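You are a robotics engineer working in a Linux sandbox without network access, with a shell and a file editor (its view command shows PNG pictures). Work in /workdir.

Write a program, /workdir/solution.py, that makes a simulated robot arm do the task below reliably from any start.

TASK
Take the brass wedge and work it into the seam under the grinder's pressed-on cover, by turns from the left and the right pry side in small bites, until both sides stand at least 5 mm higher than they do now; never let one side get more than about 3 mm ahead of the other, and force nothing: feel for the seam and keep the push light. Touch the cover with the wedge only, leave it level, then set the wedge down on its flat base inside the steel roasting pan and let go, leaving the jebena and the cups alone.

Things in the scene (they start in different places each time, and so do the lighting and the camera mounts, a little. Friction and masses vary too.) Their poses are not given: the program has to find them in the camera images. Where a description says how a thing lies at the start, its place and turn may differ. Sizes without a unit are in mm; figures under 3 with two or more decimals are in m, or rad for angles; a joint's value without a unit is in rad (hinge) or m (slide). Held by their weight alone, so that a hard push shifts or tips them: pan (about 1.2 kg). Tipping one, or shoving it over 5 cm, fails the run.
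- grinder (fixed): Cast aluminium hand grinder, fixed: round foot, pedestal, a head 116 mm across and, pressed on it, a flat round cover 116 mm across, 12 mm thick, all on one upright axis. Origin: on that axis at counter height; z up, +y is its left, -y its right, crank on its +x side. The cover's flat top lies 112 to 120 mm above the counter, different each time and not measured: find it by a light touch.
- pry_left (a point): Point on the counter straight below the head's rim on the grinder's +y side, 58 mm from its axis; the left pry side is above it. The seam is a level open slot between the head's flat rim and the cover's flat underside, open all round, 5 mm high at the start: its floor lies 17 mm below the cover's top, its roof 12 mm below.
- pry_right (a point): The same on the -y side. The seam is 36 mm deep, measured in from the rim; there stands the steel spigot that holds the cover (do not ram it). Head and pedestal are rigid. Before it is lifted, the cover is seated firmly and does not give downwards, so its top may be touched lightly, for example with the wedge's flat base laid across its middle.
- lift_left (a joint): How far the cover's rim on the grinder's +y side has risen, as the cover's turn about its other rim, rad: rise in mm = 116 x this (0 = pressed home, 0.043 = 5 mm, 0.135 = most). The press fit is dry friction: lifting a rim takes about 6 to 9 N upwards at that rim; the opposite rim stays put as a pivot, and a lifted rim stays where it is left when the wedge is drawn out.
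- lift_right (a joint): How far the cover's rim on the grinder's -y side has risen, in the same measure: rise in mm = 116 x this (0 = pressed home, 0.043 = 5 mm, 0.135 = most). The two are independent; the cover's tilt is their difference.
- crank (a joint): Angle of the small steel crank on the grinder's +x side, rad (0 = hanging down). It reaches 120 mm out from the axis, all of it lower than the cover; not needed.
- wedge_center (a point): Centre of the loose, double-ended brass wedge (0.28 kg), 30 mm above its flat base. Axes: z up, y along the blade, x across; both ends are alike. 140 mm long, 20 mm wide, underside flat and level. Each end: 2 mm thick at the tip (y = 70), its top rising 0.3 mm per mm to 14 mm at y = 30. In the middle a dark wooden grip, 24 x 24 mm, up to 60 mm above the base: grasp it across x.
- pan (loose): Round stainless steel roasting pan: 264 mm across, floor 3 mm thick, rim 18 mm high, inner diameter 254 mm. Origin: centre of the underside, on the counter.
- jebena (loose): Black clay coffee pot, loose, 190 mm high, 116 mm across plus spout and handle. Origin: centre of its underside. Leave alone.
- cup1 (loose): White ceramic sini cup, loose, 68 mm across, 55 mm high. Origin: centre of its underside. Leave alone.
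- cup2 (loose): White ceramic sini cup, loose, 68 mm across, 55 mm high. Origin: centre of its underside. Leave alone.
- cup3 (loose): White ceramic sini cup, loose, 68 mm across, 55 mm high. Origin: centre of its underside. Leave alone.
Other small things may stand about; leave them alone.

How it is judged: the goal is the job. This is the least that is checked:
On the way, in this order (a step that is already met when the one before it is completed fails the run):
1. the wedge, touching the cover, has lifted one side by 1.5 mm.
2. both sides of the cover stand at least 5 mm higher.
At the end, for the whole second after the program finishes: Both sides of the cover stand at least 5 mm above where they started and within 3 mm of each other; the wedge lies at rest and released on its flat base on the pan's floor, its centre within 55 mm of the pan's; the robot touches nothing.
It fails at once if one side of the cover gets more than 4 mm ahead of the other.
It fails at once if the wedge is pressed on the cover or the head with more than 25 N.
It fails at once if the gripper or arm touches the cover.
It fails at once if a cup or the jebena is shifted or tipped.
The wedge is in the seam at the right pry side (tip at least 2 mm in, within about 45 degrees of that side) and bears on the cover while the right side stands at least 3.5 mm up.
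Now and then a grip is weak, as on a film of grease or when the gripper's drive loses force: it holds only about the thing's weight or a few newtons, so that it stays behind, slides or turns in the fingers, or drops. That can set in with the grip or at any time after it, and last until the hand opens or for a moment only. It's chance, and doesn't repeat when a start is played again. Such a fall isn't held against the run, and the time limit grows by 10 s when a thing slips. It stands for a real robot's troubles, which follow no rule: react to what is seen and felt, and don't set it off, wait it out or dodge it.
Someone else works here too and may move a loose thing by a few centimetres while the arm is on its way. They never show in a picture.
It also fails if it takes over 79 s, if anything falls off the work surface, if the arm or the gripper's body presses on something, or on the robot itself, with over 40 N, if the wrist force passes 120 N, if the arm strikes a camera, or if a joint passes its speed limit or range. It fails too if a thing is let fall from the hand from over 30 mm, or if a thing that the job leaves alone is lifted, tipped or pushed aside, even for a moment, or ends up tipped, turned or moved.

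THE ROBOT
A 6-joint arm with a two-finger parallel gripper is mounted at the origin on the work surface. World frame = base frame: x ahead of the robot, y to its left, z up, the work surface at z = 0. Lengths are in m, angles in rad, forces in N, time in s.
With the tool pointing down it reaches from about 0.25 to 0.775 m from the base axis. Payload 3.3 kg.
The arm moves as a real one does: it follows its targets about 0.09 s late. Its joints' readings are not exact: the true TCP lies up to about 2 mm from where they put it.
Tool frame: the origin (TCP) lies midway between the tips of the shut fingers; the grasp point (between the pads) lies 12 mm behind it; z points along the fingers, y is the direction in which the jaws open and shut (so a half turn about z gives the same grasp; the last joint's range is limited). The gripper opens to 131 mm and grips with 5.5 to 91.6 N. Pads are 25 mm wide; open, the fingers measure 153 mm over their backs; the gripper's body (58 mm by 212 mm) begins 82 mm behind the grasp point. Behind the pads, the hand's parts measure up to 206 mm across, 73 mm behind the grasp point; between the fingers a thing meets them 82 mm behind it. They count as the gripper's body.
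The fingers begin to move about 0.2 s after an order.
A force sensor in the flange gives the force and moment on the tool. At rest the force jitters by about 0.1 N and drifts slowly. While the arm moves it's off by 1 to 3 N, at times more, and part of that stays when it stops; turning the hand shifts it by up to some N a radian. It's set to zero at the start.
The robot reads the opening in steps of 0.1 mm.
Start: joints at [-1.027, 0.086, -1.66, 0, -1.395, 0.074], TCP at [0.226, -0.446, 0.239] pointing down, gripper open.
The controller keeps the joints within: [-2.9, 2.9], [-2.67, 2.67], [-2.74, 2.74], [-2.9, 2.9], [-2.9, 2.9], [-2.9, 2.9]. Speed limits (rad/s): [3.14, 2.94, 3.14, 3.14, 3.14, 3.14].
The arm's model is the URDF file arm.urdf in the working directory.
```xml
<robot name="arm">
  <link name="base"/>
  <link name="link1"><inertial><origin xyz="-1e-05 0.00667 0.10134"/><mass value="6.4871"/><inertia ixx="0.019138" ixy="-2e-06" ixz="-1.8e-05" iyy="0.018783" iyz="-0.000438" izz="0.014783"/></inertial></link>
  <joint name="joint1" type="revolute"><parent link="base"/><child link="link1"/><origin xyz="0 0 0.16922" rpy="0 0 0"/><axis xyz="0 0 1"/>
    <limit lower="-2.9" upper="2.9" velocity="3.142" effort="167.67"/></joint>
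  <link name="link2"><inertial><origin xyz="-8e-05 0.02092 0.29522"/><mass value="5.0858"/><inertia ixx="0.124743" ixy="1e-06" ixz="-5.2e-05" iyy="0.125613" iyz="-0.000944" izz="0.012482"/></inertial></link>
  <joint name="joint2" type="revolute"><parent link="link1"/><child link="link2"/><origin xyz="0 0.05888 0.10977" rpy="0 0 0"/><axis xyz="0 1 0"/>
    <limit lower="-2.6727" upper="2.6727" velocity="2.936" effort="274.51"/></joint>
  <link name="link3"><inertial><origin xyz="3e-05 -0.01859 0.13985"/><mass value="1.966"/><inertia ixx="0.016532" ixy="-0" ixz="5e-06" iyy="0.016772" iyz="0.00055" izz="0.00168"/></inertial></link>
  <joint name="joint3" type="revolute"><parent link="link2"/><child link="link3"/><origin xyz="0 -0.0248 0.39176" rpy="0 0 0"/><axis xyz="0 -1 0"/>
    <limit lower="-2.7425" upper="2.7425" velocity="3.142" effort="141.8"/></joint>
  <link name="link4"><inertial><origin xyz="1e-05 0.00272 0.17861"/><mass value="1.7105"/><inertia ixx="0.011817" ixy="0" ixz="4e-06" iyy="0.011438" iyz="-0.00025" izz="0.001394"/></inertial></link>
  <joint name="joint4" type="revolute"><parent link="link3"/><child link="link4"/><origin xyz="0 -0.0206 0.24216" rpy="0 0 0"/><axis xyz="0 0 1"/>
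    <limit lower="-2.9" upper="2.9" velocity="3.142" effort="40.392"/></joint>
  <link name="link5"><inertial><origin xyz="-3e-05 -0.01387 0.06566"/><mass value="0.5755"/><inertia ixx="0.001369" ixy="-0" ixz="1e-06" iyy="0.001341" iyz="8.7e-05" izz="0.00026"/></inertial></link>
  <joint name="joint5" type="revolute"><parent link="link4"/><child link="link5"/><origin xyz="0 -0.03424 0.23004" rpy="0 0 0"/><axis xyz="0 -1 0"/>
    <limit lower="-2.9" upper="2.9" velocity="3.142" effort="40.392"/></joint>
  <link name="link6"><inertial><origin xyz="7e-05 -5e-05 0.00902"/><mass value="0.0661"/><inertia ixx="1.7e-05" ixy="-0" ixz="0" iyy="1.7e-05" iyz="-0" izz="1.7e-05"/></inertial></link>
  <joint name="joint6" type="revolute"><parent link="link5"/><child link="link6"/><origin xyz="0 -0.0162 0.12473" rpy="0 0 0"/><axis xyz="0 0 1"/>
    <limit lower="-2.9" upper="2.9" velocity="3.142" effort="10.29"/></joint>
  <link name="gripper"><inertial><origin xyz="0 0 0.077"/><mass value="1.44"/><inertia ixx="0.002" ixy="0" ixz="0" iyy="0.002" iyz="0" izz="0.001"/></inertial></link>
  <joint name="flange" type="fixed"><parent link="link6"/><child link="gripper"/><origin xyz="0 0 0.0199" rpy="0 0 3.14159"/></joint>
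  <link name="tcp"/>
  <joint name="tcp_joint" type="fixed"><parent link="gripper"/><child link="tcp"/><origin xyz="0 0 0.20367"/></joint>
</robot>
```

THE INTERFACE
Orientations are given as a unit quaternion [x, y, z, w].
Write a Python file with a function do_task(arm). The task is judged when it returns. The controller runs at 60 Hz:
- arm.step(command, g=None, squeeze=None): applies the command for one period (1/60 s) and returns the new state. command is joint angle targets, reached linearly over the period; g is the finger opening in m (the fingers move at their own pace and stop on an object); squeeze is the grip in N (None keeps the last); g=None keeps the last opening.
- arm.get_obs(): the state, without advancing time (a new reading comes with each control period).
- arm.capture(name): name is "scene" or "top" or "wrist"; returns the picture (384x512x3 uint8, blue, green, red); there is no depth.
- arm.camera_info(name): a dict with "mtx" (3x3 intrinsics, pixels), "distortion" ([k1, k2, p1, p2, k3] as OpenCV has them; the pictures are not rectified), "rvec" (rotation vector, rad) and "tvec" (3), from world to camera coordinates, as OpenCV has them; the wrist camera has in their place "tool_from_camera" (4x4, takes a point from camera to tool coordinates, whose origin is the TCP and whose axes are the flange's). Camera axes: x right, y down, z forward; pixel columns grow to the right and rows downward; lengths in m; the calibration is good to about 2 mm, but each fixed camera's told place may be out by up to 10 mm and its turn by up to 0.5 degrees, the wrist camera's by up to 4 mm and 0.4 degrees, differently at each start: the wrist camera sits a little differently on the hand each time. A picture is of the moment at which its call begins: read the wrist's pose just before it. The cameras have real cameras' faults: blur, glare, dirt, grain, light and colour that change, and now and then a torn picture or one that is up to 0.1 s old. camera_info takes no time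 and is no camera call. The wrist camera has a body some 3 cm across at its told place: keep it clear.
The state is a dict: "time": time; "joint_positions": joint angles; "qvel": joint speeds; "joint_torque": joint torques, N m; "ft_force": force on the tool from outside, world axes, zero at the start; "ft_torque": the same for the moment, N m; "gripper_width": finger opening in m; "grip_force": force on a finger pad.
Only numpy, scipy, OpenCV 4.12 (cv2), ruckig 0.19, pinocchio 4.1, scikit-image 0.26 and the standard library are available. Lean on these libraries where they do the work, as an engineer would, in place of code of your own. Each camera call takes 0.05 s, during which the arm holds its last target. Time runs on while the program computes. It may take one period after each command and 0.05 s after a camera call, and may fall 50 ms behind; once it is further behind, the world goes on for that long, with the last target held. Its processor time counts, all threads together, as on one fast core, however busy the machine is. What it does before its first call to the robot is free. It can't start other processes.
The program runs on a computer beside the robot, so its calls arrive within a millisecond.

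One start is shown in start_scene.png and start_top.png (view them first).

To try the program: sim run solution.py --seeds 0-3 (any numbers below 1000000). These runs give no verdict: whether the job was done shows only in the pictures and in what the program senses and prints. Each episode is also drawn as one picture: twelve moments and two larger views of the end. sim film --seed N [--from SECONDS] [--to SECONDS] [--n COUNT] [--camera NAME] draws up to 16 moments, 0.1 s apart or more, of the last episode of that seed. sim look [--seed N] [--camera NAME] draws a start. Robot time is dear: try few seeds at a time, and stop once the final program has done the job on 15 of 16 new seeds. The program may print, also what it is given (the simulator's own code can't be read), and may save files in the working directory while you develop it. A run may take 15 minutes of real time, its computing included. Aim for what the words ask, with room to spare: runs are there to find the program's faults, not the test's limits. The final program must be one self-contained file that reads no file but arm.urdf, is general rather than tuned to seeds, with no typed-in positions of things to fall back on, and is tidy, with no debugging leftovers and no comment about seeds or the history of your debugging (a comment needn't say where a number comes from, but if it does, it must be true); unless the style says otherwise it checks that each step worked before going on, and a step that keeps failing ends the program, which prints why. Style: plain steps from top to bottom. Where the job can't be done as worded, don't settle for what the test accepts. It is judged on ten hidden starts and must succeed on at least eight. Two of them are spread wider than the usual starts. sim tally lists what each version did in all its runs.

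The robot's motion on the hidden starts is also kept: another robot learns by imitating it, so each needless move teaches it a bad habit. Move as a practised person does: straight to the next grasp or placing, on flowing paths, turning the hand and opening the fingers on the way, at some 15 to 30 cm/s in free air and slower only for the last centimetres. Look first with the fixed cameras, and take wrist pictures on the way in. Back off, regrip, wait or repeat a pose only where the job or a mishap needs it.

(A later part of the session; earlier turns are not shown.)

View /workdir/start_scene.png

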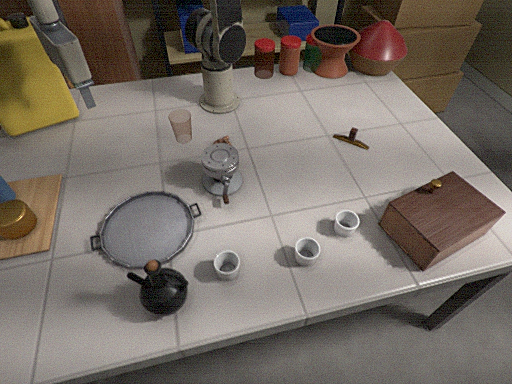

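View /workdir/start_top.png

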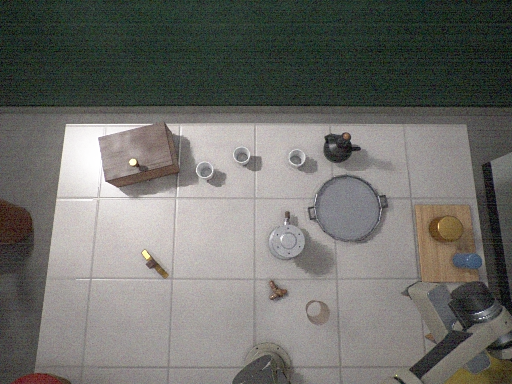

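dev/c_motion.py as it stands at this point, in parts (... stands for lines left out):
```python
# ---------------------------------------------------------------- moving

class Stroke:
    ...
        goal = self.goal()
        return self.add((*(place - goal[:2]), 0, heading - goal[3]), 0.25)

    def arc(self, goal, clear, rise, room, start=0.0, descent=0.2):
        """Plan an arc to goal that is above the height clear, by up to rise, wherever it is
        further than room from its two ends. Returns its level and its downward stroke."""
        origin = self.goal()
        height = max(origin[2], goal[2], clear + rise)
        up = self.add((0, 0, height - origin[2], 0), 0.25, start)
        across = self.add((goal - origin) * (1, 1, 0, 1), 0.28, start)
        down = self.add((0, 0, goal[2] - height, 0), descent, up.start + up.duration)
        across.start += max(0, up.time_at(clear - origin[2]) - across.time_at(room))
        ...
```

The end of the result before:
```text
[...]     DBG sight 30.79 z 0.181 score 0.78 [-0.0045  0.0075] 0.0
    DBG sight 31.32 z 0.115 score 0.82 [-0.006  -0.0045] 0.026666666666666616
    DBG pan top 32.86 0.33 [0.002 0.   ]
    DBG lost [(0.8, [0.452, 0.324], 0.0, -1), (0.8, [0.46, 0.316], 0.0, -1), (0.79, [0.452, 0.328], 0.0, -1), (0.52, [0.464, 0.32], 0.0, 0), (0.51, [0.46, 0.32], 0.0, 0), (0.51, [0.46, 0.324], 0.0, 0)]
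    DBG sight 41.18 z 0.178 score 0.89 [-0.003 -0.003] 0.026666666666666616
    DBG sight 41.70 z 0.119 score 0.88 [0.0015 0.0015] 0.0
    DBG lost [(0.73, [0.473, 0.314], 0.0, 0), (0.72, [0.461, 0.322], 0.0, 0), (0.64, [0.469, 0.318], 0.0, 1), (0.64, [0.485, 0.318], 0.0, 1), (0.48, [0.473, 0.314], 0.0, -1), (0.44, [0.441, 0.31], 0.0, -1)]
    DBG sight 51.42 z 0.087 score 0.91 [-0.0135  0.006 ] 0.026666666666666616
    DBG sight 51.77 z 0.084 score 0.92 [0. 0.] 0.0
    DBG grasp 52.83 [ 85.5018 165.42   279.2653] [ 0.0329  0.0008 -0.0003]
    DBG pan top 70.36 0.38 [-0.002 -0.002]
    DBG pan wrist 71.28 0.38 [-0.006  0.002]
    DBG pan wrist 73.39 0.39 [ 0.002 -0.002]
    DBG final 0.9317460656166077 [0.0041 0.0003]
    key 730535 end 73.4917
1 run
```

```bash
cd /workdir; source dev/run.fn; run 13 "['cross','pan']" | grep -v "DBG sight"
cat > dev/y_weak.py <<'E'

_survey, _step = survey, Hand.step
JOB = []; WEAK = [0]
def survey(job): JOB.append(job); _survey(job)
def step(self, *a, **k):
    j = JOB[0] if JOB else None
    if j and WEAK[0] == 0 and max(j.rise.values()) > 0.003: WEAK[0] = 1; print('INJECT weak', self.obs['time'])
    if WEAK[0] == 1 and self.opening: WEAK[0] = 2
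    keep = self.squeeze
    if WEAK[0] == 1: self.squeeze = 5.5
    _step(self, *a, **k); self.squeeze = keep
Hand.step = step
E
cat dev/y_weak.py dev/y_measure.py > dev/y_tmp.py; dev/go.sh 16 dev/y_tmp.py | grep -v "DBG sight"
```

```text
seed 13: ran (57.51 s, 0.81 s of it while the program computed)
  peaks (forces smoothed over 0.04 s; joint_speed as a share of its limit): {'wrist_N': 14.11, 'joint_speed': 0.44}; upsets: ['wedge was moved 32 mm at 0.9 s']
  printed:
    DBG grasp 2.77 [ 87.5061 165.9248 280.9722] [ 0.033  -0.0002  0.003 ]
    DBG touch 5.89 top 0.1170 [-0.007  -0.0066] 0.38157055709153215 1.010115363235752
    INJECT cross 10.625
    10.8 s, take_bite: the grip has gone weak
    11.0 s, take_bite: the wedge has left the fingers
    DBG lost [(0.67, [0.599, 0.028], 0.119, 0), (0.67, [0.599, 0.032], 0.119, 0), (0.61, [0.611, 0.032], 0.119, 1), (0.56, [0.611, 0.04], 0.119, 1), (0.5, [0.508, 0.066], 0.0, 1), (0.49, [0.5, 0.062], 0.0, 0)]
    DBG grasp 13.95 [ 86.1027 165.5214 279.268 ] [0.0331 0.0005 0.002 ]
    DBG pan top 14.00 0.65 [0. 0.]
    DBG grasp 19.12 [ 84.2002 163.8188 279.9648] [0.0327 0.0015 0.0013]
    DBG pan top 35.18 0.38 [0.    0.002]
    INJECT pan 35.5
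    35.7 s, put_wedge_in_pan: the grip has gone weak
    35.9 s, put_wedge_in_pan: the wedge has left the fingers
    DBG lost [(0.81, [0.492, 0.26], 0.0, 1), (0.81, [0.48, 0.248], 0.0, 1), (0.8, [0.472, 0.252], 0.0, 1), (0.71, [0.48, 0.26], 0.0, 0), (0.71, [0.468, 0.26], 0.0, 0), (0.54, [0.464, 0.26], 0.0, -1)]
    DBG lost [(0.72, [0.468, 0.257], 0.0, 0), (0.7, [0.468, 0.249], 0.0, 0), (0.7, [0.476, 0.249], 0.0, 1), (0.69, [0.48, 0.249], 0.0, 1), (0.49, [0.468, 0.257], 0.0, -1), (0.44, [0.448, 0.253], 0.0, -1)]
    DBG grasp 48.26 [ 86.0035 166.4222 278.669 ] [0.033  0.0006 0.0022]
    DBG pan top 48.31 0.17 [ 0.008 -0.016]
    DBG grasp 52.54 [ 84.9035 164.9222 281.669 ] [0.0331 0.0012 0.0022]
    DBG pan top 52.59 0.31 [0. 0.]
    DBG pan wrist 53.04 0.47 [-0.012 -0.016]
    DBG pan wrist 55.99 0.47 [-0.004  0.   ]
    DBG final 0.8934453725814819 [0.0061 0.0001]
    key 927007 end 56.0917
1 run
seed 16: ran (45.63 s, 0.25 s of it while the program computed)
  peaks (forces smoothed over 0.04 s; joint_speed as a share of its limit): {'wrist_N': 10.44, 'joint_speed': 0.59}; upsets: ['wedge was moved 20 mm at 1.0 s']
  printed:
    DBG grasp 2.77 [ 90.9054 170.2243 284.5718] [ 0.0332 -0.002   0.0005]
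    DBG touch 4.92 top 0.1191 [0.006  0.0125] 0.7571973370995498 1.010933254925495
    INJECT weak 13.2667
    13.3 s, take_bite: the grip has gone weak
    DBG pan top 14.18 0.41 [0.    0.002]
    DBG grasp 18.43 [ 91.0046 169.8235 284.4708] [ 0.0333 -0.0021  0.0003]
    MEASURED rise side 1 6.14
    MEASURED rise side -1 6.43
    DBG pan top 39.65 0.64 [ 0.002 -0.002]
    DBG pan wrist 41.62 0.51 [0.004 0.01 ]
    DBG pan wrist 44.12 0.45 [0.    0.004]
    DBG final 0.9520314335823059 [-0.0038 -0.0096]
    key 990026 end 44.2167
seed 16 drawn, picture: /workdir/pics/film_52_16.png
1 run
```

```bash
cd /workdir; cat dev/a_head.py dev/b_vision.py dev/c_motion.py | grep -v DBG > /tmp/part.py; cat > /tmp/task.py <<'E'
# ---------------------------------------------------------------- planning

class Job:
    """What is known about the things, and how far the work has got."""

    def __init__(self, hand):
        self.hand = hand
        self.grinder = self.jebena = self.pan = None    # places on the counter
        self.crank = None                               # direction of the grinder's +x side
        self.heading = None                             # of the hand while prying
        self.rest = None                                # place and heading where the wedge lay
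        self.offset = (0.0, 0.0)                        # of the held wedge, along tool x and y
        self.base = GRASP_HEIGHT                        # TCP height above the held wedge's base
        self.marks = None                               # picture rows; None if the grip is in doubt
        self.cover_top = COVER_TOP_MAX                  # of the seated cover
        self.rise = {LEFT: 0.0, RIGHT: 0.0}             # up to which the wedge was felt to lift
        self.pried = False

    def cover_height(self):
        return self.cover_top + max(self.rise.values())

    def bad_grip(self, reason):
        """A mishap after which the wedge has to be set down and grasped anew."""
        self.marks = None
        return Mishap(reason)


class Seam:
    """One pry side, in terms of where the TCP has to be."""

    def __init__(self, job, side):
        self.hand, self.side = job.hand, side
        along, left = direction(job.heading), direction(job.heading + np.pi / 2)
        self.outward = side * direction(nearest(job.heading, job.crank + np.pi / 2))
        self.end = -np.sign(self.outward @ along)       # 1 if the end on the camera's side goes in
        centred = job.grinder - job.offset[0] * along + job.offset[1] * left
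        self.rim = centred + (COVER_RADIUS + BLADE_HALF) * self.outward
        self.floor = job.base + job.cover_top - SEAM_FLOOR
        self.approach = np.array([*(self.rim + STAND_OFF * self.outward),
                                  self.floor + self.height(-STAND_OFF), job.heading])

    @staticmethod
    def height(depth):
        """Of the wedge's base above the floor: it sinks to mid-seam for the tip, then settles."""
        return np.interp(depth, (-0.012, -0.005, 0.0, 0.005), (0.0025, 0.0015, 0.0015, 0.0002))

    def depth(self):
        """How far the tip is inside the rim."""
        return (self.rim - self.hand.tcp[:2]) @ self.outward

    def withdraw(self, stand_off=STAND_OFF):
        """Start drawing the wedge out. Returns once the path may turn upwards."""
        self.hand.relax()
        depth = self.depth()
        out = self.hand.add((*(max(depth + stand_off, 0) * self.outward), 0.001, 0), 0.10)
        while self.hand.clock < out.time_at(depth + 0.001):
            self.hand.step()


def depth_for(rise):
    """How deep the wedge is in the seam when it fills the gap of a side with this rise."""
    return (SEAM_GAP + rise - TIP_THICKNESS) / SLOPE


def distance_to_path(point, start, end):
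    along = np.clip((point - start) @ (end - start) / (np.sum((end - start) ** 2) + 1e-9), 0, 1)
    return np.linalg.norm(start + along * (end - start) - point)


def wrist_turn(place, heading):
    """About what the last joint reads with the hand over this place."""
    return np.arctan2(place[1], place[0]) + 0.07 - heading


def pry_line(job):
    """Direction of the left pry side, skewed by as little as keeps the hand off the jebena."""
    def merit(line):
        reach = 0.2 * direction(line)
        room = distance_to_path(job.jebena, job.grinder - reach, job.grinder + reach)
        return min(room, 0.125) - 0.01 * abs(line - left)
    left = job.crank + np.pi / 2
    return max(left + np.radians(np.arange(-20, 21, 2)), key=merit)


def pan_heading(job):
    """The least turn of the hand that keeps its long body off the jebena at the pan."""
    def merit(heading):
        body = BODY[0] * direction(heading + np.pi / 2)
        room = distance_to_path(job.jebena, job.pan - body, job.pan + body)
        return min(room, 0.145) - 0.005 * abs(heading - job.hand.pose[3])
    headings = job.hand.pose[3] + np.radians(np.arange(-90, 91, 5))
    return max((h for h in headings if abs(wrist_turn(job.pan, h)) < 2.7), key=merit)


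def headroom(job, place):
    """The TCP height at which the held wedge clears what stands on the way to this place."""
    start = job.hand.goal()[:2]
    knob = job.grinder + 0.1 * direction(job.crank)
    if distance_to_path(job.jebena, start, place) < 0.13:
        return job.base + JEBENA_HEIGHT + 0.01
    if (distance_to_path(job.grinder, start, place) < 0.135
            or distance_to_path(knob, start, place) < 0.11):
        return job.base + job.cover_height() + 0.005
    return job.base + CUP_HEIGHT + 0.02


def clears_grinder(job, place, heading, part):
    """Whether this part of the hand, low over this place, stays off the grinder and its crank."""
    ends = [place + side * part[0] * direction(heading + np.pi / 2) for side in (1, -1)]
    knob = job.grinder + 0.09 * direction(job.crank)
    return min(distance_to_path(job.grinder, *ends) - COVER_RADIUS,
               distance_to_path(knob, *ends) - 0.035) > part[1] + 0.006


# ---------------------------------------------------------------- step 1: look round

def survey(job):
    """Find everything with the fixed cameras, and choose which way the hand will face."""
    hand = job.hand
    for _ in range(5):
        top, scene = hand.look("top"), hand.look("scene")
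        grinder = find_grinder(top, scene)
        job.pan, pan_score = find_pan(top, WORK_CENTRE, WORK_HALF)
        score, place, heading = best_of(find_wedge((top, scene), WORK_CENTRE, WORK_HALF))
        if grinder and pan_score > 0.4 and score > 0.48:
            break
    else:
        raise Failure("the fixed cameras do not show the grinder, the pan and the wedge")
    job.grinder, job.crank = grinder
    job.jebena = find_jebena(top)

    # Either end of the wedge will do: take the headings that turn the hand least.
    line = pry_line(job)
    sides = [job.grinder + side * 0.15 * direction(line) for side in (LEFT, RIGHT)]
    turns = np.pi * np.arange(-3, 4)
    choices = [(abs(grasp - hand.pose[3]) + abs(pry - grasp), grasp, pry)
               for grasp in heading + turns if abs(wrist_turn(place, grasp)) < 2.5
               for pry in line + turns if all(abs(wrist_turn(side, pry)) < 2.7 for side in sides)]
    _, heading, job.heading = min(choices)
    job.rest = place, heading


# ---------------------------------------------------------------- step 2: take the wedge

def sight_wedge(hand, floor, lying=0):
    """Bend the path by a wrist picture of the wedge. Returns the stroke, or None if not seen."""
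    view, goal = hand.look(), hand.goal()
    headings = goal[3] + np.linspace(-0.5, 0.5, 9)
    _, place, heading = match_wedge(view, goal[:2], 0.066, headings, 0.003, floor, lying)
    headings = heading + np.linspace(-0.08, 0.08, 7)
    score, place, heading = match_wedge(view, place, 0.006, headings, 0.0015, floor, lying)
    return hand.steer(place, heading) if score > (0.6 if lying else 0.36) else None


def reach_for_wedge(job, place, heading, floor=0.0, lying=0):
    """Bring the open fingers down over the wedge, guided by the wrist camera."""
    hand = job.hand
    hand.opening = OPENING
    hover = floor + GRIP_TOP + 0.022
    straight_down = (np.linalg.norm(place - hand.goal()[:2]) < 0.03
                     and np.linalg.norm(place - job.grinder) > 0.15)
    clear = hover if straight_down else max(hover, 0.175)
    across, down = hand.arc(np.array([*place, hover, heading]), clear, 0.0, 0.025, descent=0.17)
    hand.run(across.time_at(across.length - 0.012))
    sight_wedge(hand, floor, lying)
    hand.run(max(hand.clock + 0.3, down.time_at(down.length - 0.02)))
    for _ in range(4):
        correction = sight_wedge(hand, floor, lying)
        if correction and correction.length < 0.012:
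            return
        hand.run(hand.clock + (correction.duration if correction else 0.2))
    raise Mishap("the wedge is not under the hand")


def close_on_wedge(job, floor=0.0):
    """Grasp the grip and note how the wedge sits in the fingers while it still stands level."""
    hand, job.marks = job.hand, None
    hand.grasp(floor + GRASP_HEIGHT, GRIP_WIDTH)
    job.base = hand.tcp[2] - floor
    hand.run(hand.clock + 0.08)
    view = hand.look()
    across = held_across(view)
    job.marks = [rows[strength.argmax()] for rows, strength in wedge_marks(view, across)]
    job.offset = held_along(view, job.marks[0]), across
    if abs(job.offset[0]) > 0.009:
        raise job.bad_grip("the wedge sits off centre in the fingers")


def pick_up_wedge(job):
    hand = job.hand
    if not hand.holding:
        reach_for_wedge(job, *job.rest)
        job.rest = hand.goal()[:2], hand.goal()[3]
        close_on_wedge(job)


def check_grip(job, covered=0):
    """Make sure, by the wrist camera, that the wedge still sits as it was grasped."""
    for _ in range(2):
        view = job.hand.look()
        if not marks_moved(view, job.offset[1], job.marks, covered):
            return view
    raise job.bad_grip("the wedge has slipped in the fingers")


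# ---------------------------------------------------------------- step 3: feel the cover

def touch_cover(job):
    """Lay the wedge lightly across the cover for its height, and see its exact place from there."""
    hand = job.hand
    goal = np.array([*job.grinder, job.base + COVER_TOP_MAX + 0.005, job.heading])
    across, down = hand.arc(goal, headroom(job, job.grinder), 0.022, 0.025)
    hand.run(across.start)
    check_grip(job)
    hand.run(down.start + down.duration, early=0.1)
    if not hand.feel_down(job.base + COVER_TOP_MAX, job.base + COVER_TOP_MIN - 0.006):
        raise job.bad_grip("felt no cover under the wedge")
    top = hand.tcp[2] - job.base + 0.0002
    for _ in range(3):
        view = check_grip(job)
        screws = find_screws(Plan(view, job.grinder, 0.085, top, 0.0007), job.grinder, 0.03,
                             job.crank + np.radians(np.arange(-6, 7, 2)))
        if screws and abs(screws[2] - 1) < 0.04:
            break
    else:
        raise job.bad_grip("the wrist camera does not show the cover's screws")

    # The scale of the screws' ring takes out the error in the camera's height.
    centre, turn, scale = screws
    job.grinder = view.eye[:2] + (centre - view.eye[:2]) / scale
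    job.crank = nearest(turn, job.crank, np.pi / 3)
    job.heading = nearest(pry_line(job), job.heading)
    job.cover_top = top


# ---------------------------------------------------------------- step 4: pry by turns

def push_in(job, seam, risen, rise):
    """Slide the wedge along the seam's floor until the side has gone from risen to rise.
    Returns False if the tip meets the rim instead of the seam."""
    hand = job.hand
    onset, end = depth_for(risen), depth_for(rise) + GIVE
    zero, speed, above = hand.force(6), 0.0, seam.height(seam.depth())
    next_look, deadline = hand.clock, hand.clock + 7
    loads = []
    while (depth := seam.depth()) < end:
        if depth < -0.004:
            zero = hand.force(6)
        force = hand.force() - zero
        push = force[:2] @ seam.outward
        if depth < 0.005 and push > 3.5:
            return False
        if push > 14 or abs(force[2]) > 12 or hand.clock > deadline:
            raise job.bad_grip("the wedge does not go in with a light push")
        if push > 2:
            job.rise[seam.side] = max(job.rise[seam.side], rise - SLOPE * (end - depth))
            loads.append((depth, push))

        # Follow the planned height, yielding readily to the floor and a little to the cover.
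        above, last = seam.height(depth), above
        error = seam.floor + above - hand.tcp[2]
        climb = (above - last) / DT + error * np.interp(depth, (-0.008, -0.003), (0, 2.5))
        if depth > 0.001:
            climb += 0.0011 * max(force[2] - 1, 0) + 0.0003 * min(force[2] + 1, 0)

        # Go slowly at the rim and under the load; the tip enters only at the right height.
        wanted = np.interp(depth, (-0.009, -0.004, 0.006, 0.009), (0.035, 0.014, 0.014, 0.03))
        wanted = min(wanted, max(0.014, 4 * (onset - depth)), max(0.005, 5 * (end - depth)))
        if -0.003 < depth < 0 and abs(error) > 0.001:
            wanted = 0.0
        speed += np.clip(wanted - speed, -0.2 * DT, 0.2 * DT)

        hand.step((*(-speed * seam.outward), np.clip(climb, -0.012, 0.012), 0))
        hand.check_hold()
        if hand.clock > next_look and not hand.strokes and abs(depth) > 0.004:
            check_grip(job, seam.end)
            next_look = hand.clock + 0.3

    check_grip(job, seam.end)
    if job.rise[seam.side] < rise - 0.0006:
        raise job.bad_grip("the wedge did not bear on the cover")
    if loads:
        print(f"{'Left' if seam.side == LEFT else 'Right'} side up {1000 * rise:.1f} mm: the cover "
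              f"bore on the wedge from {1000 * loads[0][0]:.1f} to {1000 * depth:.1f} mm in, "
              f"push up to {np.max(loads, axis=0)[1]:.1f} N")
    return True


def take_bite(job, side, risen, rise):
    """Carry the wedge over to one side, feel its way into the seam and raise that side."""
    hand, seam = job.hand, Seam(job, side)
    hand.arc(seam.approach, headroom(job, seam.approach[:2]), 0.009, 0.010)
    if seam.depth() > 0.2:                              # it is just leaving the opposite side
        hand.run(hand.clock + 0.15)
        check_grip(job, -seam.end)
    hand.run(early=0.12)
    expected = seam.floor
    for higher in (0, -0.0015, 0.0015, -0.003, 0.003):
        seam.floor = expected + higher
        if push_in(job, seam, risen, rise):
            seam.withdraw()
            return
        print("The tip met the rim; feeling for the seam at another height")
        seam.withdraw(0.006)
        hand.run()
    raise job.bad_grip("the tip does not find the seam")


# ---------------------------------------------------------------- step 5: put the wedge away

def sight_pan(job, camera):
    place, score = find_pan(job.hand.look(camera), job.pan, 0.08)
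    if score > 0.28:
        job.pan = place


def put_wedge_in_pan(job):
    """Stand the wedge in the middle of the pan, let go, lift the hand clear and look."""
    hand = job.hand
    if hand.holding:
        sight_pan(job, "top")
        goal = np.array([*job.pan, job.base + PAN_FLOOR + 0.006, pan_heading(job)])
        across, _ = hand.arc(goal, headroom(job, job.pan), 0.009, 0.015, descent=0.17)
        hand.run(across.time_at(across.length - 0.004))
        sight_pan(job, "wrist")
        if np.linalg.norm(job.pan - goal[:2]) > 0.018:
            hand.steer(job.pan, goal[3])
        hand.run(early=0.1)
        if not hand.feel_down(job.base + PAN_FLOOR, job.base - 0.004):
            raise job.bad_grip("felt no pan under the wedge")
        hand.let_go()
    hand.rise_to(0.105)
    hand.run()
    sight_pan(job, "wrist")
    score, place, _ = match_wedge(hand.look(), job.pan, 0.06, HALF_TURN, 0.003, PAN_FLOOR)
    off_centre = np.linalg.norm(place - job.pan)
    if score < 0.4 or off_centre > 0.042:
        raise Mishap("the wedge does not stand in the middle of the pan")
    print(f"The wedge stands in the pan, {1000 * off_centre:.0f} mm from its centre")


# ---------------------------------------------------------------- after a mishap

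def back_off(job):
    """If the held wedge may be under the cover or the head, draw it straight out."""
    hand = job.hand
    radial = hand.tcp[:2] - job.grinder
    distance = np.linalg.norm(radial)
    if 0.07 < distance < 0.15 and hand.tcp[2] < job.base + job.cover_top - 0.005:
        hand.relax()
        hand.rise_to(job.base + 0.03)
        hand.run(early=0.2)
        hand.add((*(radial * (0.158 / distance - 1)), 0, 0), 0.08)
        hand.run(early=0.1)


def set_down(job):
    """Put the held wedge where it lay or in the pan, whichever is nearer. Returns that height."""
    hand, (place, heading), floor = job.hand, job.rest, 0.0
    hand.firm, job.marks = False, None
    back_off(job)
    if np.linalg.norm(job.pan - hand.tcp[:2]) < np.linalg.norm(place - hand.tcp[:2]):
        sight_pan(job, "top")
        place, heading, floor = job.pan, pan_heading(job), PAN_FLOOR
    standing, sag = floor + job.base, 0.025             # a wedge that has slipped hangs lower
    if np.linalg.norm(place - hand.pose[:2]) < 0.025:
        hand.add((0, 0, min(standing + sag - hand.pose[2], 0), 0), 0.15)
    else:
        goal = np.array([*place, standing + sag, heading])
        hand.arc(goal, headroom(job, place) + sag, 0.005, 0.01)
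    hand.run(early=0.1)
    hand.feel_down(standing, standing)
    hand.let_go()
    return floor


def find_lost_wedge(job):
    """Search for the wedge on the counter, in the seam and on the cover.
    Returns its place and heading, the height that it rests at, and how it lies."""
    hand = job.hand
    hand.opening = OPENING
    for height in (0.11, 0.26):
        hand.rise_to(height)
        hand.run(hand.clock + 0.55)
        hand.run()
        views = [hand.look(camera) for camera in ("wrist", "top", "scene")]

        # Height, ways to lie, where to search, least and most distance from the grinder's axis.
        rests = [(0.0, (0, 1, -1), hand.tcp[:2], 0.18, 0.07, np.inf)]
        if np.linalg.norm(hand.tcp[:2] - job.grinder) < 0.2:
            rests += [(job.cover_top - SEAM_FLOOR - 0.008, (0,), job.grinder, 0.124, 0.085, 0.125),
                      (job.cover_height(), (0, 1, -1), job.grinder, 0.06, 0.0, 0.062)]
        matches = [(*match, floor, lying) for floor, ways, centre, reach, least, most in rests
                   for lying in ways for match in find_wedge(views, centre, reach, floor, lying)
                   if least <= np.linalg.norm(match[1] - job.grinder) < most]
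        if matches and best_of(matches)[0] > 0.5:
            _, place, heading, floor, lying = best_of(matches)
            if floor == 0 and np.linalg.norm(place - job.pan) < 0.1:
                floor = PAN_FLOOR
            grasp = nearest(heading, hand.pose[3])
            if abs(wrist_turn(place, grasp)) > 2.5:
                grasp = nearest(heading, wrist_turn(place, 0))
            return place, grasp, floor, lying * round(np.cos(grasp - heading))
    raise Failure("cannot find the wedge again")


def stand_up(job, floor, lying):
    """From above a wedge on its side: lift it by the top corner of its grip, pinched so lightly
    that it swings most of the way upright, and lean the hand for the rest.
    If the grinder leaves no room for that, carry the wedge to a free spot instead."""
    hand, job.marks = job.hand, None
    heading = hand.goal()[3]
    left = direction(heading + np.pi / 2)
    place, towards_grip = hand.goal()[:2] + job.offset[1] * left, lying * left
    corner, middle = place + GRIP_TOP * towards_grip, place + GRIP_TOP / 2 * towards_grip
    across = nearest(heading + np.pi / 2, wrist_turn(place, 0))
    if floor > 0.1 or all(clears_grinder(job, spot, across, BODY)
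                          for spot in (corner, place, place - 0.05 * towards_grip)):
        hand.steer(corner, across)
        hand.run(early=0.2)
        hand.grasp(floor + 0.014, GRIP_WIDTH, PINCH)
        hand.firm = False
        hand.add((*(-0.045 * towards_grip), 0.05, 0), 0.08)
        hand.run()
        hand.squeeze = SQUEEZE
        try:
            hand.lean_to(0.5 * (towards_grip @ direction(across)))
            hand.feel_down(floor + 0.054, floor + 0.04)
            hand.let_go()
        finally:
            hand.lean_to(0.0)
    elif clears_grinder(job, middle, heading, BODY):
        hand.opening = GRIP_TOP + 0.03
        hand.steer(middle, heading)
        hand.run(early=0.2)
        hand.grasp(floor + 0.007, GRIP_TOP)
        job.base = hand.tcp[2] - floor
        set_down(job)
    else:
        raise Failure("the wedge lies on its side, too near the grinder for the hand")


def fetch_lost_wedge(job):
    """Find the wedge, stand it up if need be and grasp it, unless it is where it belongs."""
    for _ in range(4):
        place, heading, floor, lying = find_lost_wedge(job)
        from_pan = np.linalg.norm(place - job.pan)
        if job.pried and not lying and from_pan < 0.03:
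            return
        low = floor < 0.05
        if low and not clears_grinder(job, place, heading, FINGERS):
            raise Failure("the wedge lies too near the grinder for the fingers")
        reach_for_wedge(job, place, heading, floor, lying)
        if lying:
            stand_up(job, floor, lying)
            continue
        cramped = low and not clears_grinder(job, place, heading, BODY)
        close_on_wedge(job, floor + 0.01 if cramped else floor)
        if cramped or np.linalg.norm(place - job.grinder) < 0.145 or 0.055 < from_pan < 0.2:
            job.marks = None                            # it may not have stood level there
        return
    raise Failure("cannot stand the wedge on its base")


def regain_grip(job):
    """Get the wedge firmly and squarely into the fingers again."""
    hand = job.hand
    hand.firm = False
    hand.brake()
    hand.check_hold()
    if hand.holding:
        back_off(job)
    else:
        fetch_lost_wedge(job)
        if not hand.holding:
            return
    if job.marks and hand.obs["grip_force"] > 0.8 * SQUEEZE:
        check_grip(job)
        hand.firm = True
        return
    floor = set_down(job)
    if job.pried and floor == PAN_FLOOR:
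        return
    hand.run(hand.clock + 0.2)
    if not sight_wedge(hand, floor):
        raise Mishap("the wedge does not stand where it was set down")
    hand.run(early=0.2)
    close_on_wedge(job, floor)


def attempt(step, job, *arguments):
    """Do a step; after a mishap, regain the grip on the wedge and do the step again."""
    mishap = None
    for _ in range(7):
        try:
            if mishap:
                regain_grip(job)
            return step(job, *arguments)
        except Mishap as error:
            mishap = error
            print(f"At {job.hand.obs['time']:.1f} s, in {step.__name__}: {mishap}")
    raise Failure(f"{step.__name__} keeps failing: {mishap}")


# ---------------------------------------------------------------- the task

def do_task(arm):
    job = Job(Hand(arm))
    try:
        survey(job)
        attempt(pick_up_wedge, job)
        attempt(touch_cover, job)

        # Begin on the side away from the pan, so that the last bite ends next to it.
        side = RIGHT if (job.pan - job.grinder) @ direction(job.crank + np.pi / 2) > 0 else LEFT
        for risen, rise in BITES:
            attempt(take_bite, job, side, risen, rise)
            side = -side
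        job.pried = True

        attempt(put_wedge_in_pan, job)
    except Failure as failure:
        print(f"Stopped: {failure}")
E
python - <<'E'
s=open('/tmp/part.py').read()
def sub(a,b,new):
    global s
    i=s.index(a); j=s.index(b,i) if b else len(s); s=s[:i]+new+s[j:]
def rep(a,b):
    global s
    assert a in s,a
    s=s.replace(a,b)
sub('"""Pry','from collections','''"""Pry the grinder's cover up with the brass wedge, then stand the wedge in the pan.

The steps: look round, take the wedge, feel the cover's height, pry in four bites from alternate
sides, put the wedge away. The wedge has two ends, so the hand need not turn between the sides.
With its base on the seam's floor, the depth to which it is pushed sets the rise.

Units are m, rad, N and s. The hand points down; its pose is (x, y, z, heading), where the heading
is that of the tool's x axis: along the held blade, towards the wrist camera.
"""
''')
sub("# The things","class Failure",'''# The things
COVER_RADIUS = 0.058
COVER_TOP_MIN, COVER_TOP_MAX = 0.112, 0.120
SCREW_RADIUS = 0.044            # of the ring of six dark screws on the cover, one above the crank
SEAM_FLOOR = 0.017              # below the top of the seated cover
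SEAM_GAP = 0.005
BLADE_HALF, TIP_THICKNESS, SLOPE = 0.070, 0.002, 0.3
GRIP_WIDTH, GRIP_TOP = 0.024, 0.060
PAN_FLOOR, CUP_HEIGHT, JEBENA_HEIGHT = 0.003, 0.055, 0.190
WORK_CENTRE, WORK_HALF = (0.52, 0.0), (0.36, 0.62)      # the stretch of counter that is searched
LEFT, RIGHT = 1, -1

# The robot
DT = 1 / 60
BODY, FINGERS = (0.090, 0.033), (0.040, 0.008)          # from above: half length and radius
GRASP_HEIGHT = 0.034            # TCP above the wedge's base: keeps the hand's body above the cover
OPENING, SQUEEZE, PINCH = 0.070, 80.0, 5.5

# The job
BITES = ((0.0, 0.0022), (0.0, 0.0043), (0.0022, 0.0064), (0.0043, 0.0064))    # rise before, after
STAND_OFF = 0.016               # of the tip from the rim, between bites
GIVE = 0.0012                   # depth lost as arm, fingers and contacts yield to the push
HALF_TURN = np.radians(np.arange(0, 180, 10))


''')
rep("# ---------------------------------------------------------------- moving","# ---------------------------------------------------------------- moving")
rep("def arc(self, goal, clear, rise, room, start=0.0, descent=0.2):","def arc(self, goal, clear, rise, room, descent=0.2):")
rep("0), 0.25, start)","0), 0.25)"); rep("(1, 1, 0, 1), 0.28, start)","(1, 1, 0, 1), 0.27)")
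open('solution.py','w').write(s+open('/tmp/task.py').read())
E
awk 'length>100{print FILENAME": "FNR": "length}' solution.py; sed -n 1,500p solution.py
```

```text
solution.py: 91: 101
solution.py: 231: 103
solution.py: 268: 102
solution.py: 273: 104
solution.py: 321: 105
solution.py: 347: 101
solution.py: 393: 102
"""Pry the grinder's cover up with the brass wedge, then stand the wedge in the pan.

The steps: look round, take the wedge, feel the cover's height, pry in four bites from alternate
sides, put the wedge away. The wedge has two ends, so the hand need not turn between the sides.
With its base on the seam's floor, the depth to which it is pushed sets the rise.

Units are m, rad, N and s. The hand points down; its pose is (x, y, z, heading), where the heading
is that of the tool's x axis: along the held blade, towards the wrist camera.
"""
from collections import deque
from itertools import product

import cv2
import numpy as np
import pinocchio as pin
import ruckig
from scipy.interpolate import CubicSpline
from scipy.ndimage import gaussian_filter1d

cv2.setNumThreads(1)

# The things
COVER_RADIUS = 0.058
COVER_TOP_MIN, COVER_TOP_MAX = 0.112, 0.120
SCREW_RADIUS = 0.044            # of the ring of six dark screws on the cover, one above the crank
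SEAM_FLOOR = 0.017              # below the top of the seated cover
SEAM_GAP = 0.005
BLADE_HALF, TIP_THICKNESS, SLOPE = 0.070, 0.002, 0.3
GRIP_WIDTH, GRIP_TOP = 0.024, 0.060
PAN_FLOOR, CUP_HEIGHT, JEBENA_HEIGHT = 0.003, 0.055, 0.190
WORK_CENTRE, WORK_HALF = (0.52, 0.0), (0.36, 0.62)      # the stretch of counter that is searched
LEFT, RIGHT = 1, -1

# The robot
DT = 1 / 60
BODY, FINGERS = (0.090, 0.033), (0.040, 0.008)          # from above: half length and radius
GRASP_HEIGHT = 0.034            # TCP above the wedge's base: keeps the hand's body above the cover
OPENING, SQUEEZE, PINCH = 0.070, 80.0, 5.5

# The job
BITES = ((0.0, 0.0022), (0.0, 0.0043), (0.0022, 0.0064), (0.0043, 0.0064))    # rise before, after
STAND_OFF = 0.016               # of the tip from the rim, between bites
GIVE = 0.0012                   # depth lost as arm, fingers and contacts yield to the push
HALF_TURN = np.radians(np.arange(0, 180, 10))


class Failure(Exception):
    """The job cannot go on."""


class Mishap(Exception):
    """A step went wrong in a way that a fresh grip on the wedge may cure."""


def direction(angle):
    return np.array([np.cos(angle), np.sin(angle)])


def nearest(angle, target, period=np.pi):
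    """The equivalent of angle, modulo period, that lies nearest to target."""
    return angle + period * np.round((target - angle) / period)


# ---------------------------------------------------------------- seeing

class View:
    """A picture and the camera's pose. For the wrist camera, also the tool's pose and opening."""

    def __init__(self, image, info, tool=None, opening=None):
        self.image, self.mtx, self.distortion = image, info["mtx"], info["distortion"]
        self.tool, self.opening = tool, opening
        if tool is None:
            self.rot, self.shift = cv2.Rodrigues(info["rvec"])[0], info["tvec"]
        else:
            pose = np.linalg.inv(tool @ info["tool_from_camera"])
            self.rot, self.shift = pose[:3, :3], pose[:3, 3]
        self.eye = -self.rot.T @ self.shift

    def tool_pixels(self, points):
        """Where points given in tool coordinates appear."""
        world = np.array(list(points)) @ self.tool[:3, :3].T + self.tool[:3, 3]
        rvec = cv2.Rodrigues(self.rot)[0]
        return cv2.projectPoints(world, rvec, self.shift, self.mtx, self.distortion)[0][:, 0]

    def unhidden(self):
        """1 where the picture shows the scene, 0 where it shows the robot's own hand."""
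        mask = np.ones(self.image.shape[:2], np.float32)
        if self.tool is not None:
            parts = [product((0.024, -0.03), (-0.11, 0.11), (-0.094,))]
            for side in (-1, 1):
                inner, outer, carriage = side * (self.opening / 2 + np.array([-0.004, 0.011, 0.055]))
                parts.append(product((-0.016, 0.016), (inner, outer), (0.003, -0.094)))
                parts.append(product((-0.016, 0.026), (inner, carriage), (-0.085,)))
            for part in parts:
                outline = cv2.convexHull(self.tool_pixels(part).astype(np.int32))
                cv2.fillConvexPoly(mask, outline, 0)
        return mask


class Plan:
    """A view redrawn as a map of the level plane at height z: columns along x, rows along y."""

    def __init__(self, view, centre, half, z, res):
        cells = np.round(np.broadcast_to(half, 2) / res).astype(int)
        self.res, self.corner = res, np.asarray(centre[:2]) - cells * res
        grid = np.array([[res, 0, self.corner[0]], [0, res, self.corner[1]], [0, 0, z]])
        to_camera = view.rot @ grid + np.outer(view.shift, [0, 0, 1])
        maps = cv2.initUndistortRectifyMap(view.mtx, view.distortion, np.linalg.inv(to_camera),
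                                           np.eye(3), tuple(2 * cells + 1), cv2.CV_32FC1)
        colour = cv2.remap(view.image, *maps, cv2.INTER_LINEAR, borderMode=cv2.BORDER_REPLICATE)
        self.blue, self.green, self.red = cv2.split(np.log(colour.astype(np.float32) + 12))
        self.grey = (self.blue + self.green + self.red) / 3
        self.seen = cv2.remap(view.unhidden(), *maps, cv2.INTER_NEAREST)

    def blur(self, layer, sigma):
        return cv2.GaussianBlur(layer, (0, 0), sigma / self.res)

    def sample(self, layer, points):
        """The layer's values at points given as complex numbers x + iy."""
        cells = (np.atleast_2d(points) - complex(*self.corner)) / self.res
        return cv2.remap(layer, np.float32(cells.real), np.float32(cells.imag), cv2.INTER_LINEAR)

    def peak(self, score, margin=0.0):
        """The place and value of the highest score that lies at least margin inside the map."""
        skip, (rows, columns) = int(margin / self.res), score.shape
        _, best, _, cell = cv2.minMaxLoc(score[skip:rows - skip, skip:columns - skip])
        return self.corner + (np.array(cell) + skip) * self.res, best

    def ring_score(self, radii):
        """For each cell, how well edges of either sign run along circles about it (0 to 1)."""
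        grey = cv2.GaussianBlur(self.grey, (0, 0), 0.8)
        gx, gy = (cv2.Sobel(grey, -1, dx, 1 - dx, scale=1 / 8) for dx in (1, 0))
        weight = self.seen / (gx * gx + gy * gy + 0.02 ** 2)
        size = int(max(radii) / self.res) + 3
        y, x = np.mgrid[-size:size + 1, -size:size + 1]
        ring = sum(np.exp(-0.5 * (np.hypot(x, y) - radius / self.res) ** 2) for radius in radii)
        ring /= ring.sum()
        twice = 2 * np.arctan2(y, x)
        return (correlate((gx * gx - gy * gy) * weight, ring * np.cos(twice))
                + correlate(2 * gx * gy * weight, ring * np.sin(twice)))


def correlate(layer, kernel):
    return cv2.filter2D(layer, -1, np.float32(kernel), borderType=cv2.BORDER_CONSTANT)


def find_pan(view, centre, reach):
    """The pan's centre and the score of its rim. The rim's fine lines tell it from its shadow."""
    plan = Plan(view, centre, np.add(reach, 0.14), 0.015, 0.004)
    centre, score = plan.peak(plan.ring_score((0.123, 0.133)), margin=0.14)
    plan = Plan(view, centre, 0.18, 0.016, 0.002)
    lines = np.minimum(abs(plan.blur(plan.grey, 0.0012) - plan.blur(plan.grey, 0.003)), 0.08)
    seen = cv2.erode(plan.seen, np.ones((5, 5)))
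    rim = np.exp(-0.5 * ((np.hypot(*np.mgrid[-72:73, -72:73]) * plan.res - 0.129) / 0.004) ** 2)
    fit = correlate(lines * seen, rim) / (correlate(seen, rim) + 0.3 * rim.sum())
    return plan.peak(fit, margin=0.142)[0], score


def find_jebena(view):
    """The axis of the pot: a round patch much darker than what lies around it."""
    plan = Plan(view, WORK_CENTRE, WORK_HALF, 0.06, 0.006)
    around = [np.roll(plan.blur(plan.grey, 0.015), np.int32(15 * direction(angle)), (0, 1))
              for angle in np.arange(8) * np.pi / 4]
    contrast = np.sort(around, axis=0)[2] - plan.blur(plan.grey, 0.028)
    return plan.peak(contrast + 2 * plan.ring_score((0.058,)))[0]


def find_screws(plan, centre, reach, turns):
    """Fit the ring of screws: its centre, turn and scale, or None if it does not show."""
    grey = plan.blur(plan.grey, 0.0022)
    xx, yy, xy = (cv2.Sobel(grey, -1, *order) for order in ((2, 0), (0, 2), (1, 1)))
    spots = np.maximum(xx + yy - np.hypot(xx - yy, 2 * xy), 1e-9)
    warmth = plan.blur(plan.red - plan.blue, 0.001)
    not_brass = np.float32(warmth < np.median(warmth) + 0.25)
    clear = plan.seen * cv2.erode(not_brass, np.ones((int(0.007 / plan.res) | 1,) * 2))

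    pattern = SCREW_RADIUS * np.exp(1j * np.arange(6) * np.pi / 3)
    steps = np.arange(-reach, reach + 1e-6, 0.0015)
    centres = (complex(*centre) + steps + 1j * steps[:, None]).ravel()
    evidence, best = np.sqrt(spots) * clear, -1
    for turn in np.exp(1j * turns):
        score = plan.sample(evidence, centres[:, None] + turn * pattern).sum(1)
        if score.max() > best:
            best, screws = score.max(), centres[score.argmax()] + turn * pattern

    steps = np.linspace(-0.003, 0.003, 13)
    patches = screws[:, None] + (steps + 1j * steps[:, None]).ravel()
    weights = plan.sample(spots, patches)
    strength = weights.max(1) * (plan.sample(clear, screws)[0] > 0.5)
    weights = np.maximum(weights - weights.max(1, keepdims=True) / 2, 0)
    screws = (weights * patches).sum(1) / weights.sum(1)
    found = [i for i in np.argsort(-strength) if strength[i] > 0.25 * strength.max()]
    while len(found) >= 2:
        turn, middle = np.polyfit(pattern[found], screws[found], 1)
        if abs(screws - turn * pattern - middle)[found].max() < max(0.0006, 1.2 * plan.res):
            return np.array([middle.real, middle.imag]), np.angle(turn), abs(turn)
        found.pop()
    return None


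def find_grinder(top, scene):
    """The grinder's axis and the direction of its crank."""
    z = (COVER_TOP_MIN + COVER_TOP_MAX) / 2
    plan, second = (Plan(view, WORK_CENTRE, WORK_HALF, z, 0.003) for view in (top, scene))
    circles = (COVER_RADIUS, 0.025)
    agreement = cv2.dilate(second.ring_score(circles), np.ones((17, 17)))
    centre, score = plan.peak(plan.ring_score(circles) + agreement)
    screws = find_screws(Plan(top, centre, 0.07, z, 0.0012), centre, 0.006, HALF_TURN / 3)
    if score < 0.6 or screws is None:
        return None
    centre, turn, _ = screws

    # The crank lies under the screw that has the shaft's edges and the red-brown knob beyond it.
    plan = Plan(top, centre, 0.16, 0.075, 0.002)
    axis = complex(*centre)
    wood = 2 * plan.red - plan.green - plan.blue - plan.grey / 2
    knob = plan.blur(wood, 0.005) - plan.blur(wood, 0.015)
    edges = abs(plan.blur(plan.grey, 0.002) - plan.blur(plan.grey, 0.006))
    knob_area = (np.linspace(0.098, 0.112, 4) + 1j * np.linspace(-0.03, 0.03, 21)[:, None])
    shaft_area = (np.linspace(0.070, 0.085, 6) + 1j * np.linspace(-0.01, 0.01, 9)[:, None])
    turns = turn + np.arange(6) * np.pi / 3
    scores = [plan.sample(knob, axis + spin * knob_area).mean(1).max()
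              * plan.sample(edges, axis + spin * shaft_area).mean() for spin in np.exp(1j * turns)]
    return centre, turns[np.argmax(scores)]


def wedge_parts(lying):
    """Corners of blade and grip as (along, left, up). lying is 0 for a wedge on its base, and 1 or
    -1 for one on its side with the grip to the left or right."""
    blade = np.array([(end * along, side * 0.010, up) for end, side in product((-1, 1), repeat=2)
                      for along, up in ((BLADE_HALF, 0), (BLADE_HALF, TIP_THICKNESS), (0.030, 0.014))])
    sides = (-GRIP_WIDTH / 2, GRIP_WIDTH / 2)
    grip = np.array(list(product(sides, sides, (0.014, GRIP_TOP))))
    if lying:
        return [part[:, [0, 2, 1]] * (1, lying, 1) + (0, 0, 0.011) for part in (blade, grip)]
    return [blade, grip]


def match_wedge(view, centre, reach, headings, res, floor=0.0, lying=0):
    """Slide the wedge's outline over the warm-coloured parts of a view: (score, place, heading)."""
    z, size = floor + 0.007, int(0.095 / res)
    plan = Plan(view, centre, np.add(reach, size * res), z, res)
    if not plan.seen.any():
        return 0.0, np.array(centre), headings[0]
    yellow, red = plan.red - plan.blue, plan.red - plan.green
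    yellow, red = (layer - np.median(layer[plan.seen > 0]) for layer in (yellow, red))
    evidence = (np.clip(np.maximum(yellow / 0.3, red / 0.15), 0, 1) - 0.4) * plan.seen
    near, far = (cv2.getStructuringElement(cv2.MORPH_ELLIPSE, (2 * round(r / res) + 1,) * 2)
                 for r in (0.002, 0.014))
    best = (-np.inf, None, None)
    for heading in headings:
        turn = pin.rpy.rpyToMatrix(0, 0, heading)
        shape = np.zeros((2 * size + 1,) * 2, np.uint8)
        for part in wedge_parts(lying):
            rays = part @ turn.T + (*centre, floor) - view.eye
            flat = view.eye[:2] + rays[:, :2] * (z - view.eye[2]) / rays[:, 2:]
            cells = np.int32(16 * ((flat - centre) / res + size))
            cv2.fillConvexPoly(shape, cv2.convexHull(cells), 1, shift=4)
        around = cv2.dilate(shape, far) - cv2.dilate(shape, near)
        kernel = np.float32(shape / shape.sum() - around / around.sum())
        _, score, _, cell = cv2.minMaxLoc(cv2.matchTemplate(evidence, kernel, cv2.TM_CCORR))
        if score > best[0]:
            best = (score, plan.corner + (np.array(cell) + size) * res, heading)
    return best


def find_wedge(views, centre, reach, floor=0.0, lying=0):
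    """Each view's best match, scored by all the views together: a list of (score, place, heading)."""
    matches = []
    for view in views:
        _, place, heading = match_wedge(view, centre, reach, HALF_TURN, 0.004, floor, lying)
        headings = heading + np.array([-0.08, 0, 0.08])
        scores = [match_wedge(other, place, 0.024, headings, 0.003, floor, lying)[0] for other in views]
        matches.append(((max(scores) + np.mean(scores)) / 2, place, heading))
    return matches


def best_of(matches):
    return max(matches, key=lambda match: match[0])


def held_across(view):
    """Where the camera puts the held blade's centre line, along the tool's y axis."""
    acrosses = np.linspace(-0.02, 0.02, 81)
    columns, rows = view.tool_pixels((0.05, y, GRASP_HEIGHT - 0.008) for y in acrosses).T
    row = int(rows.mean())
    blue, green, red = np.log(view.image[row - 10:row + 10].mean(0) + 12).T
    warmth = np.interp(columns, np.arange(len(blue)), (green + red) / 2 - blue)
    return np.median(acrosses[warmth > (warmth.min() + warmth.max()) / 2])


def held_along(view, tip_row):
    """Where the camera puts the held wedge's centre, along the tool's x axis."""
    alongs = np.linspace(0.02, -0.02, 9)
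    rows = view.tool_pixels((BLADE_HALF + x, 0, GRASP_HEIGHT - TIP_THICKNESS) for x in alongs)[:, 1]
    return np.interp(tip_row, rows, alongs)


def wedge_marks(view, across):
    """Three marks on the held wedge: its tip, the line where its slope ends and the far top edge
    of its grip. For each, picture rows and how strongly the mark shows in them."""
    places = ((BLADE_HALF, TIP_THICKNESS), (0.030, 0.014), (-GRIP_WIDTH / 2, GRIP_TOP))
    pixels = view.tool_pixels((along, across, GRASP_HEIGHT - up) for along, up in places)
    tip, line, grip = (np.log(view.image[:, column - 9:column + 10].mean(1) + 12)
                       for column in pixels[:, 0].astype(int))
    strengths = (gaussian_filter1d(tip @ (-1, 0.5, 0.5), 1.5, order=1),
                 gaussian_filter1d(gaussian_filter1d(line.mean(1), 0.7, order=2) ** 2, 1.2) ** 0.5,
                 gaussian_filter1d(grip @ (-1, 1.4, 0), 1.5, order=1))
    marks = []
    for strength, row in zip(strengths, pixels[:, 1]):
        rows = row + np.arange(-20, 20, 0.1)
        marks.append((rows, CubicSpline(np.arange(len(strength)), strength)(rows)))
    return marks


def marks_moved(view, across, rows_then, covered):
    """Whether the marks show somewhere else than in the rows where they were.
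    covered is 1 when the end on the camera's side is at the seam, -1 when the other end is."""
    usable, faintest = (covered != 1, True, covered != -1), (0.03, 0.08, 0.04)
    in_place = False
    for (rows, strength), row, use, faint in zip(wedge_marks(view, across), rows_then, usable, faintest):
        here = strength[abs(rows - row) < 1.2].max(initial=0)
        best = strength[rows > row - 3].max() if covered == 1 else strength.max()
        if use and best > faint and here < 0.45 * best:
            return True
        in_place |= use and here > faint / 2
    return not in_place


# ---------------------------------------------------------------- moving

class Stroke:
    """A straight, jerk-limited shift of the hand's pose. Overlapping strokes make a curve."""

    def __init__(self, shift, speed):
        self.shift, self.start = np.array(shift, float), 0.0
        self.length = max(np.linalg.norm(self.shift[:3]), 0.2 * abs(self.shift[3]), 1e-6)
        limits = ruckig.InputParameter(1)
        limits.current_position, limits.target_position = [0.0], [self.length]
        limits.max_velocity, limits.max_acceleration, limits.max_jerk = [speed], [0.8], [5.0]
        self.profile = ruckig.Trajectory(1)
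        ruckig.Ruckig(1).calculate(limits, self.profile)
        self.duration = self.profile.duration

    def done(self, time):
        """The share of the shift that is made by this time."""
        return self.profile.at_time(np.clip(time - self.start, 0, self.duration))[0][0] / self.length

    def time_at(self, distance):
        """The time at which this distance has been covered."""
        times = self.start + np.linspace(0, self.duration, 30)
        return np.interp(distance, [self.done(time) * self.length for time in times], times)


class Hand:
    """Plays strokes on the arm, one control period at a time, and keeps what it senses."""

    def __init__(self, arm):
        self.model = pin.buildModelFromUrdf("arm.urdf")
        self.data, self.frame = self.model.createData(), self.model.getFrameId("tcp")
        self.arm, self.forces = arm, deque(maxlen=18)
        self.sense(arm.get_obs())
        self.joints = self.obs["joint_positions"].copy()
        self.pose = np.append(self.tcp, np.arctan2(self.tool[1, 0], self.tool[0, 0]))
        self.lean = 0.0                         # about the jaws' axis, away from straight down
        self.velocity, self.strokes = np.zeros(4), []
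        self.clock = self.owed = 0.0
        self.opening, self.squeeze = None, SQUEEZE
        self.holding = None                     # the width of what the fingers hold
        self.firm = False                       # whether the grip has kept its force so far

    def sense(self, obs):
        pin.framesForwardKinematics(self.model, self.data, obs["joint_positions"])
        self.obs, self.tool = obs, self.data.oMf[self.frame].homogeneous.copy()
        self.tcp, self.width = self.tool[:3, 3], obs["gripper_width"]
        self.forces.append(obs["ft_force"])

    def force(self, periods=2):
        return np.mean(list(self.forces)[-periods:], axis=0)

    def jolt(self):
        """The force that has come on within the last tenth of a second."""
        return self.forces[-1] - np.median(list(self.forces)[:12], axis=0)

    def solve(self, pose):
        goal = pin.SE3(pin.rpy.rpyToMatrix(np.pi, -self.lean, pose[3]), pose[:3].copy())
        joints = self.joints.copy()
        for _ in range(4):
            jacobian = pin.computeFrameJacobian(self.model, self.data, joints, self.frame)
            pin.framesForwardKinematics(self.model, self.data, joints)
            error = pin.log6(self.data.oMf[self.frame].actInv(goal)).vector
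            joints += np.linalg.solve(jacobian, error)
        if np.linalg.norm(error) > 1e-4 or np.any(abs(joints) > self.model.upperPositionLimit - 0.02):
            raise Failure(f"the pose {pose.round(3)} is out of reach")
        return joints

    def step(self, velocity=(0, 0, 0, 0), span=DT):
        """Advance the strokes, and the pose at the given velocity, for one control period."""
        span, self.owed = span + self.owed, 0.0
        shift = np.array(velocity, float) * span
        for stroke in self.strokes:
            shift += stroke.shift * (stroke.done(self.clock + span) - stroke.done(self.clock))
        self.clock += span
        self.strokes = [s for s in self.strokes if s.start + s.duration > self.clock]
        self.pose, self.velocity = self.pose + shift, shift / span
        self.joints = self.solve(self.pose)
        self.sense(self.arm.step(self.joints, self.opening, self.squeeze))

    def look(self, camera="wrist"):
        """Take a picture. Strokes run ahead before the camera's pause and catch up after it."""
        if self.strokes:
            self.step(span=2.5 * DT)
            self.owed = 1.5 * DT
        self.sense(self.arm.get_obs())
        mount = (self.tool, self.width) if camera == "wrist" else ()
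        return View(self.arm.capture(camera), self.arm.camera_info(camera), *mount)

    def goal(self):
        """The pose at which the pending strokes end."""
        return self.pose + sum(s.shift * (1 - s.done(self.clock)) for s in self.strokes)

    def add(self, shift, speed, start=0.0):
        """Lay a stroke over the pending ones, from now or from a later time."""
        stroke = Stroke(shift, speed)
        stroke.start = max(start, self.clock)
        self.strokes.append(stroke)
        return stroke

    def steer(self, place, heading):
        """Bend the path so that it ends over this place, with this heading."""
        goal = self.goal()
        return self.add((*(place - goal[:2]), 0, heading - goal[3]), 0.25)

    def arc(self, goal, clear, rise, room, descent=0.2):
        """Plan an arc to goal that is above the height clear, by up to rise, wherever it is
        further than room from its two ends. Returns its level and its downward stroke."""
        origin = self.goal()
        height = max(origin[2], goal[2], clear + rise)
        up = self.add((0, 0, height - origin[2], 0), 0.25)
        across = self.add((goal - origin) * (1, 1, 0, 1), 0.27)
        down = self.add((0, 0, goal[2] - height, 0), descent, up.start + up.duration)
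        across.start += max(0, up.time_at(clear - origin[2]) - across.time_at(room))
        down.start += max(0, across.time_at(across.length - room) - down.time_at(height - clear))
        return across, down

    def run(self, until=None, early=0.0):
        """Follow the strokes up to a time, or to their end; stop if something goes wrong."""
        if until is None:
            until = max((s.start + s.duration for s in self.strokes), default=self.clock)
        while self.clock < until - early:
            self.step()
            if np.linalg.norm(self.jolt()) > 12 and np.linalg.norm(self.force()) > 14:
                raise Mishap("bumped into something")
            self.check_hold()

    def check_hold(self):
        if self.holding and abs(self.width - self.holding) > 0.003:
            self.holding, self.firm = None, False
            raise Mishap("the wedge has left the fingers")
        if self.firm and self.obs["grip_force"] < self.squeeze / 2:
            self.firm = False
            raise Mishap("the grip has gone weak")

    def brake(self):
        """Drop the pending strokes and come to rest."""
        self.strokes, velocity = [], self.velocity
        if np.linalg.norm(self.jolt()) > 8:
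            self.forces.extend([self.forces[-1]] * self.forces.maxlen)
            self.relax()
            return
        for share in np.linspace(1, 0, 2 + int(40 * np.linalg.norm(velocity[:3])))[1:]:
            self.step(velocity * share)

    def relax(self):
        """Take the target back to where the hand is, which ends any push."""
        self.strokes, self.pose = [], np.append(self.tcp, self.pose[3])
        self.step()

    def rise_to(self, height):
        self.add((0, 0, max(height - self.goal()[2], 0), 0), 0.2)

    def lean_to(self, angle):
        start = self.lean
        for share in (1 - np.cos(np.linspace(0, np.pi, 70))) / 2:
            self.lean = start + share * (angle - start)
            self.step()

    def grasp(self, height, width, squeeze=SQUEEZE):
        """Sink to this height, closing the fingers in time on something of this width."""
        self.add((0, 0, height - self.goal()[2], 0), 0.11)
        self.run(early=0.25)
        self.opening, self.squeeze = 0.0, squeeze
        deadline = self.clock + 1.2
        while self.clock < deadline and (self.strokes or self.width > width + 0.002
                                         or self.obs["grip_force"] < 0.8 * squeeze):
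            self.run(self.clock + DT)
        if abs(self.width - width) > 0.002:
            raise Mishap("the fingers did not close on the wedge")
        self.holding, self.firm = width, True
```

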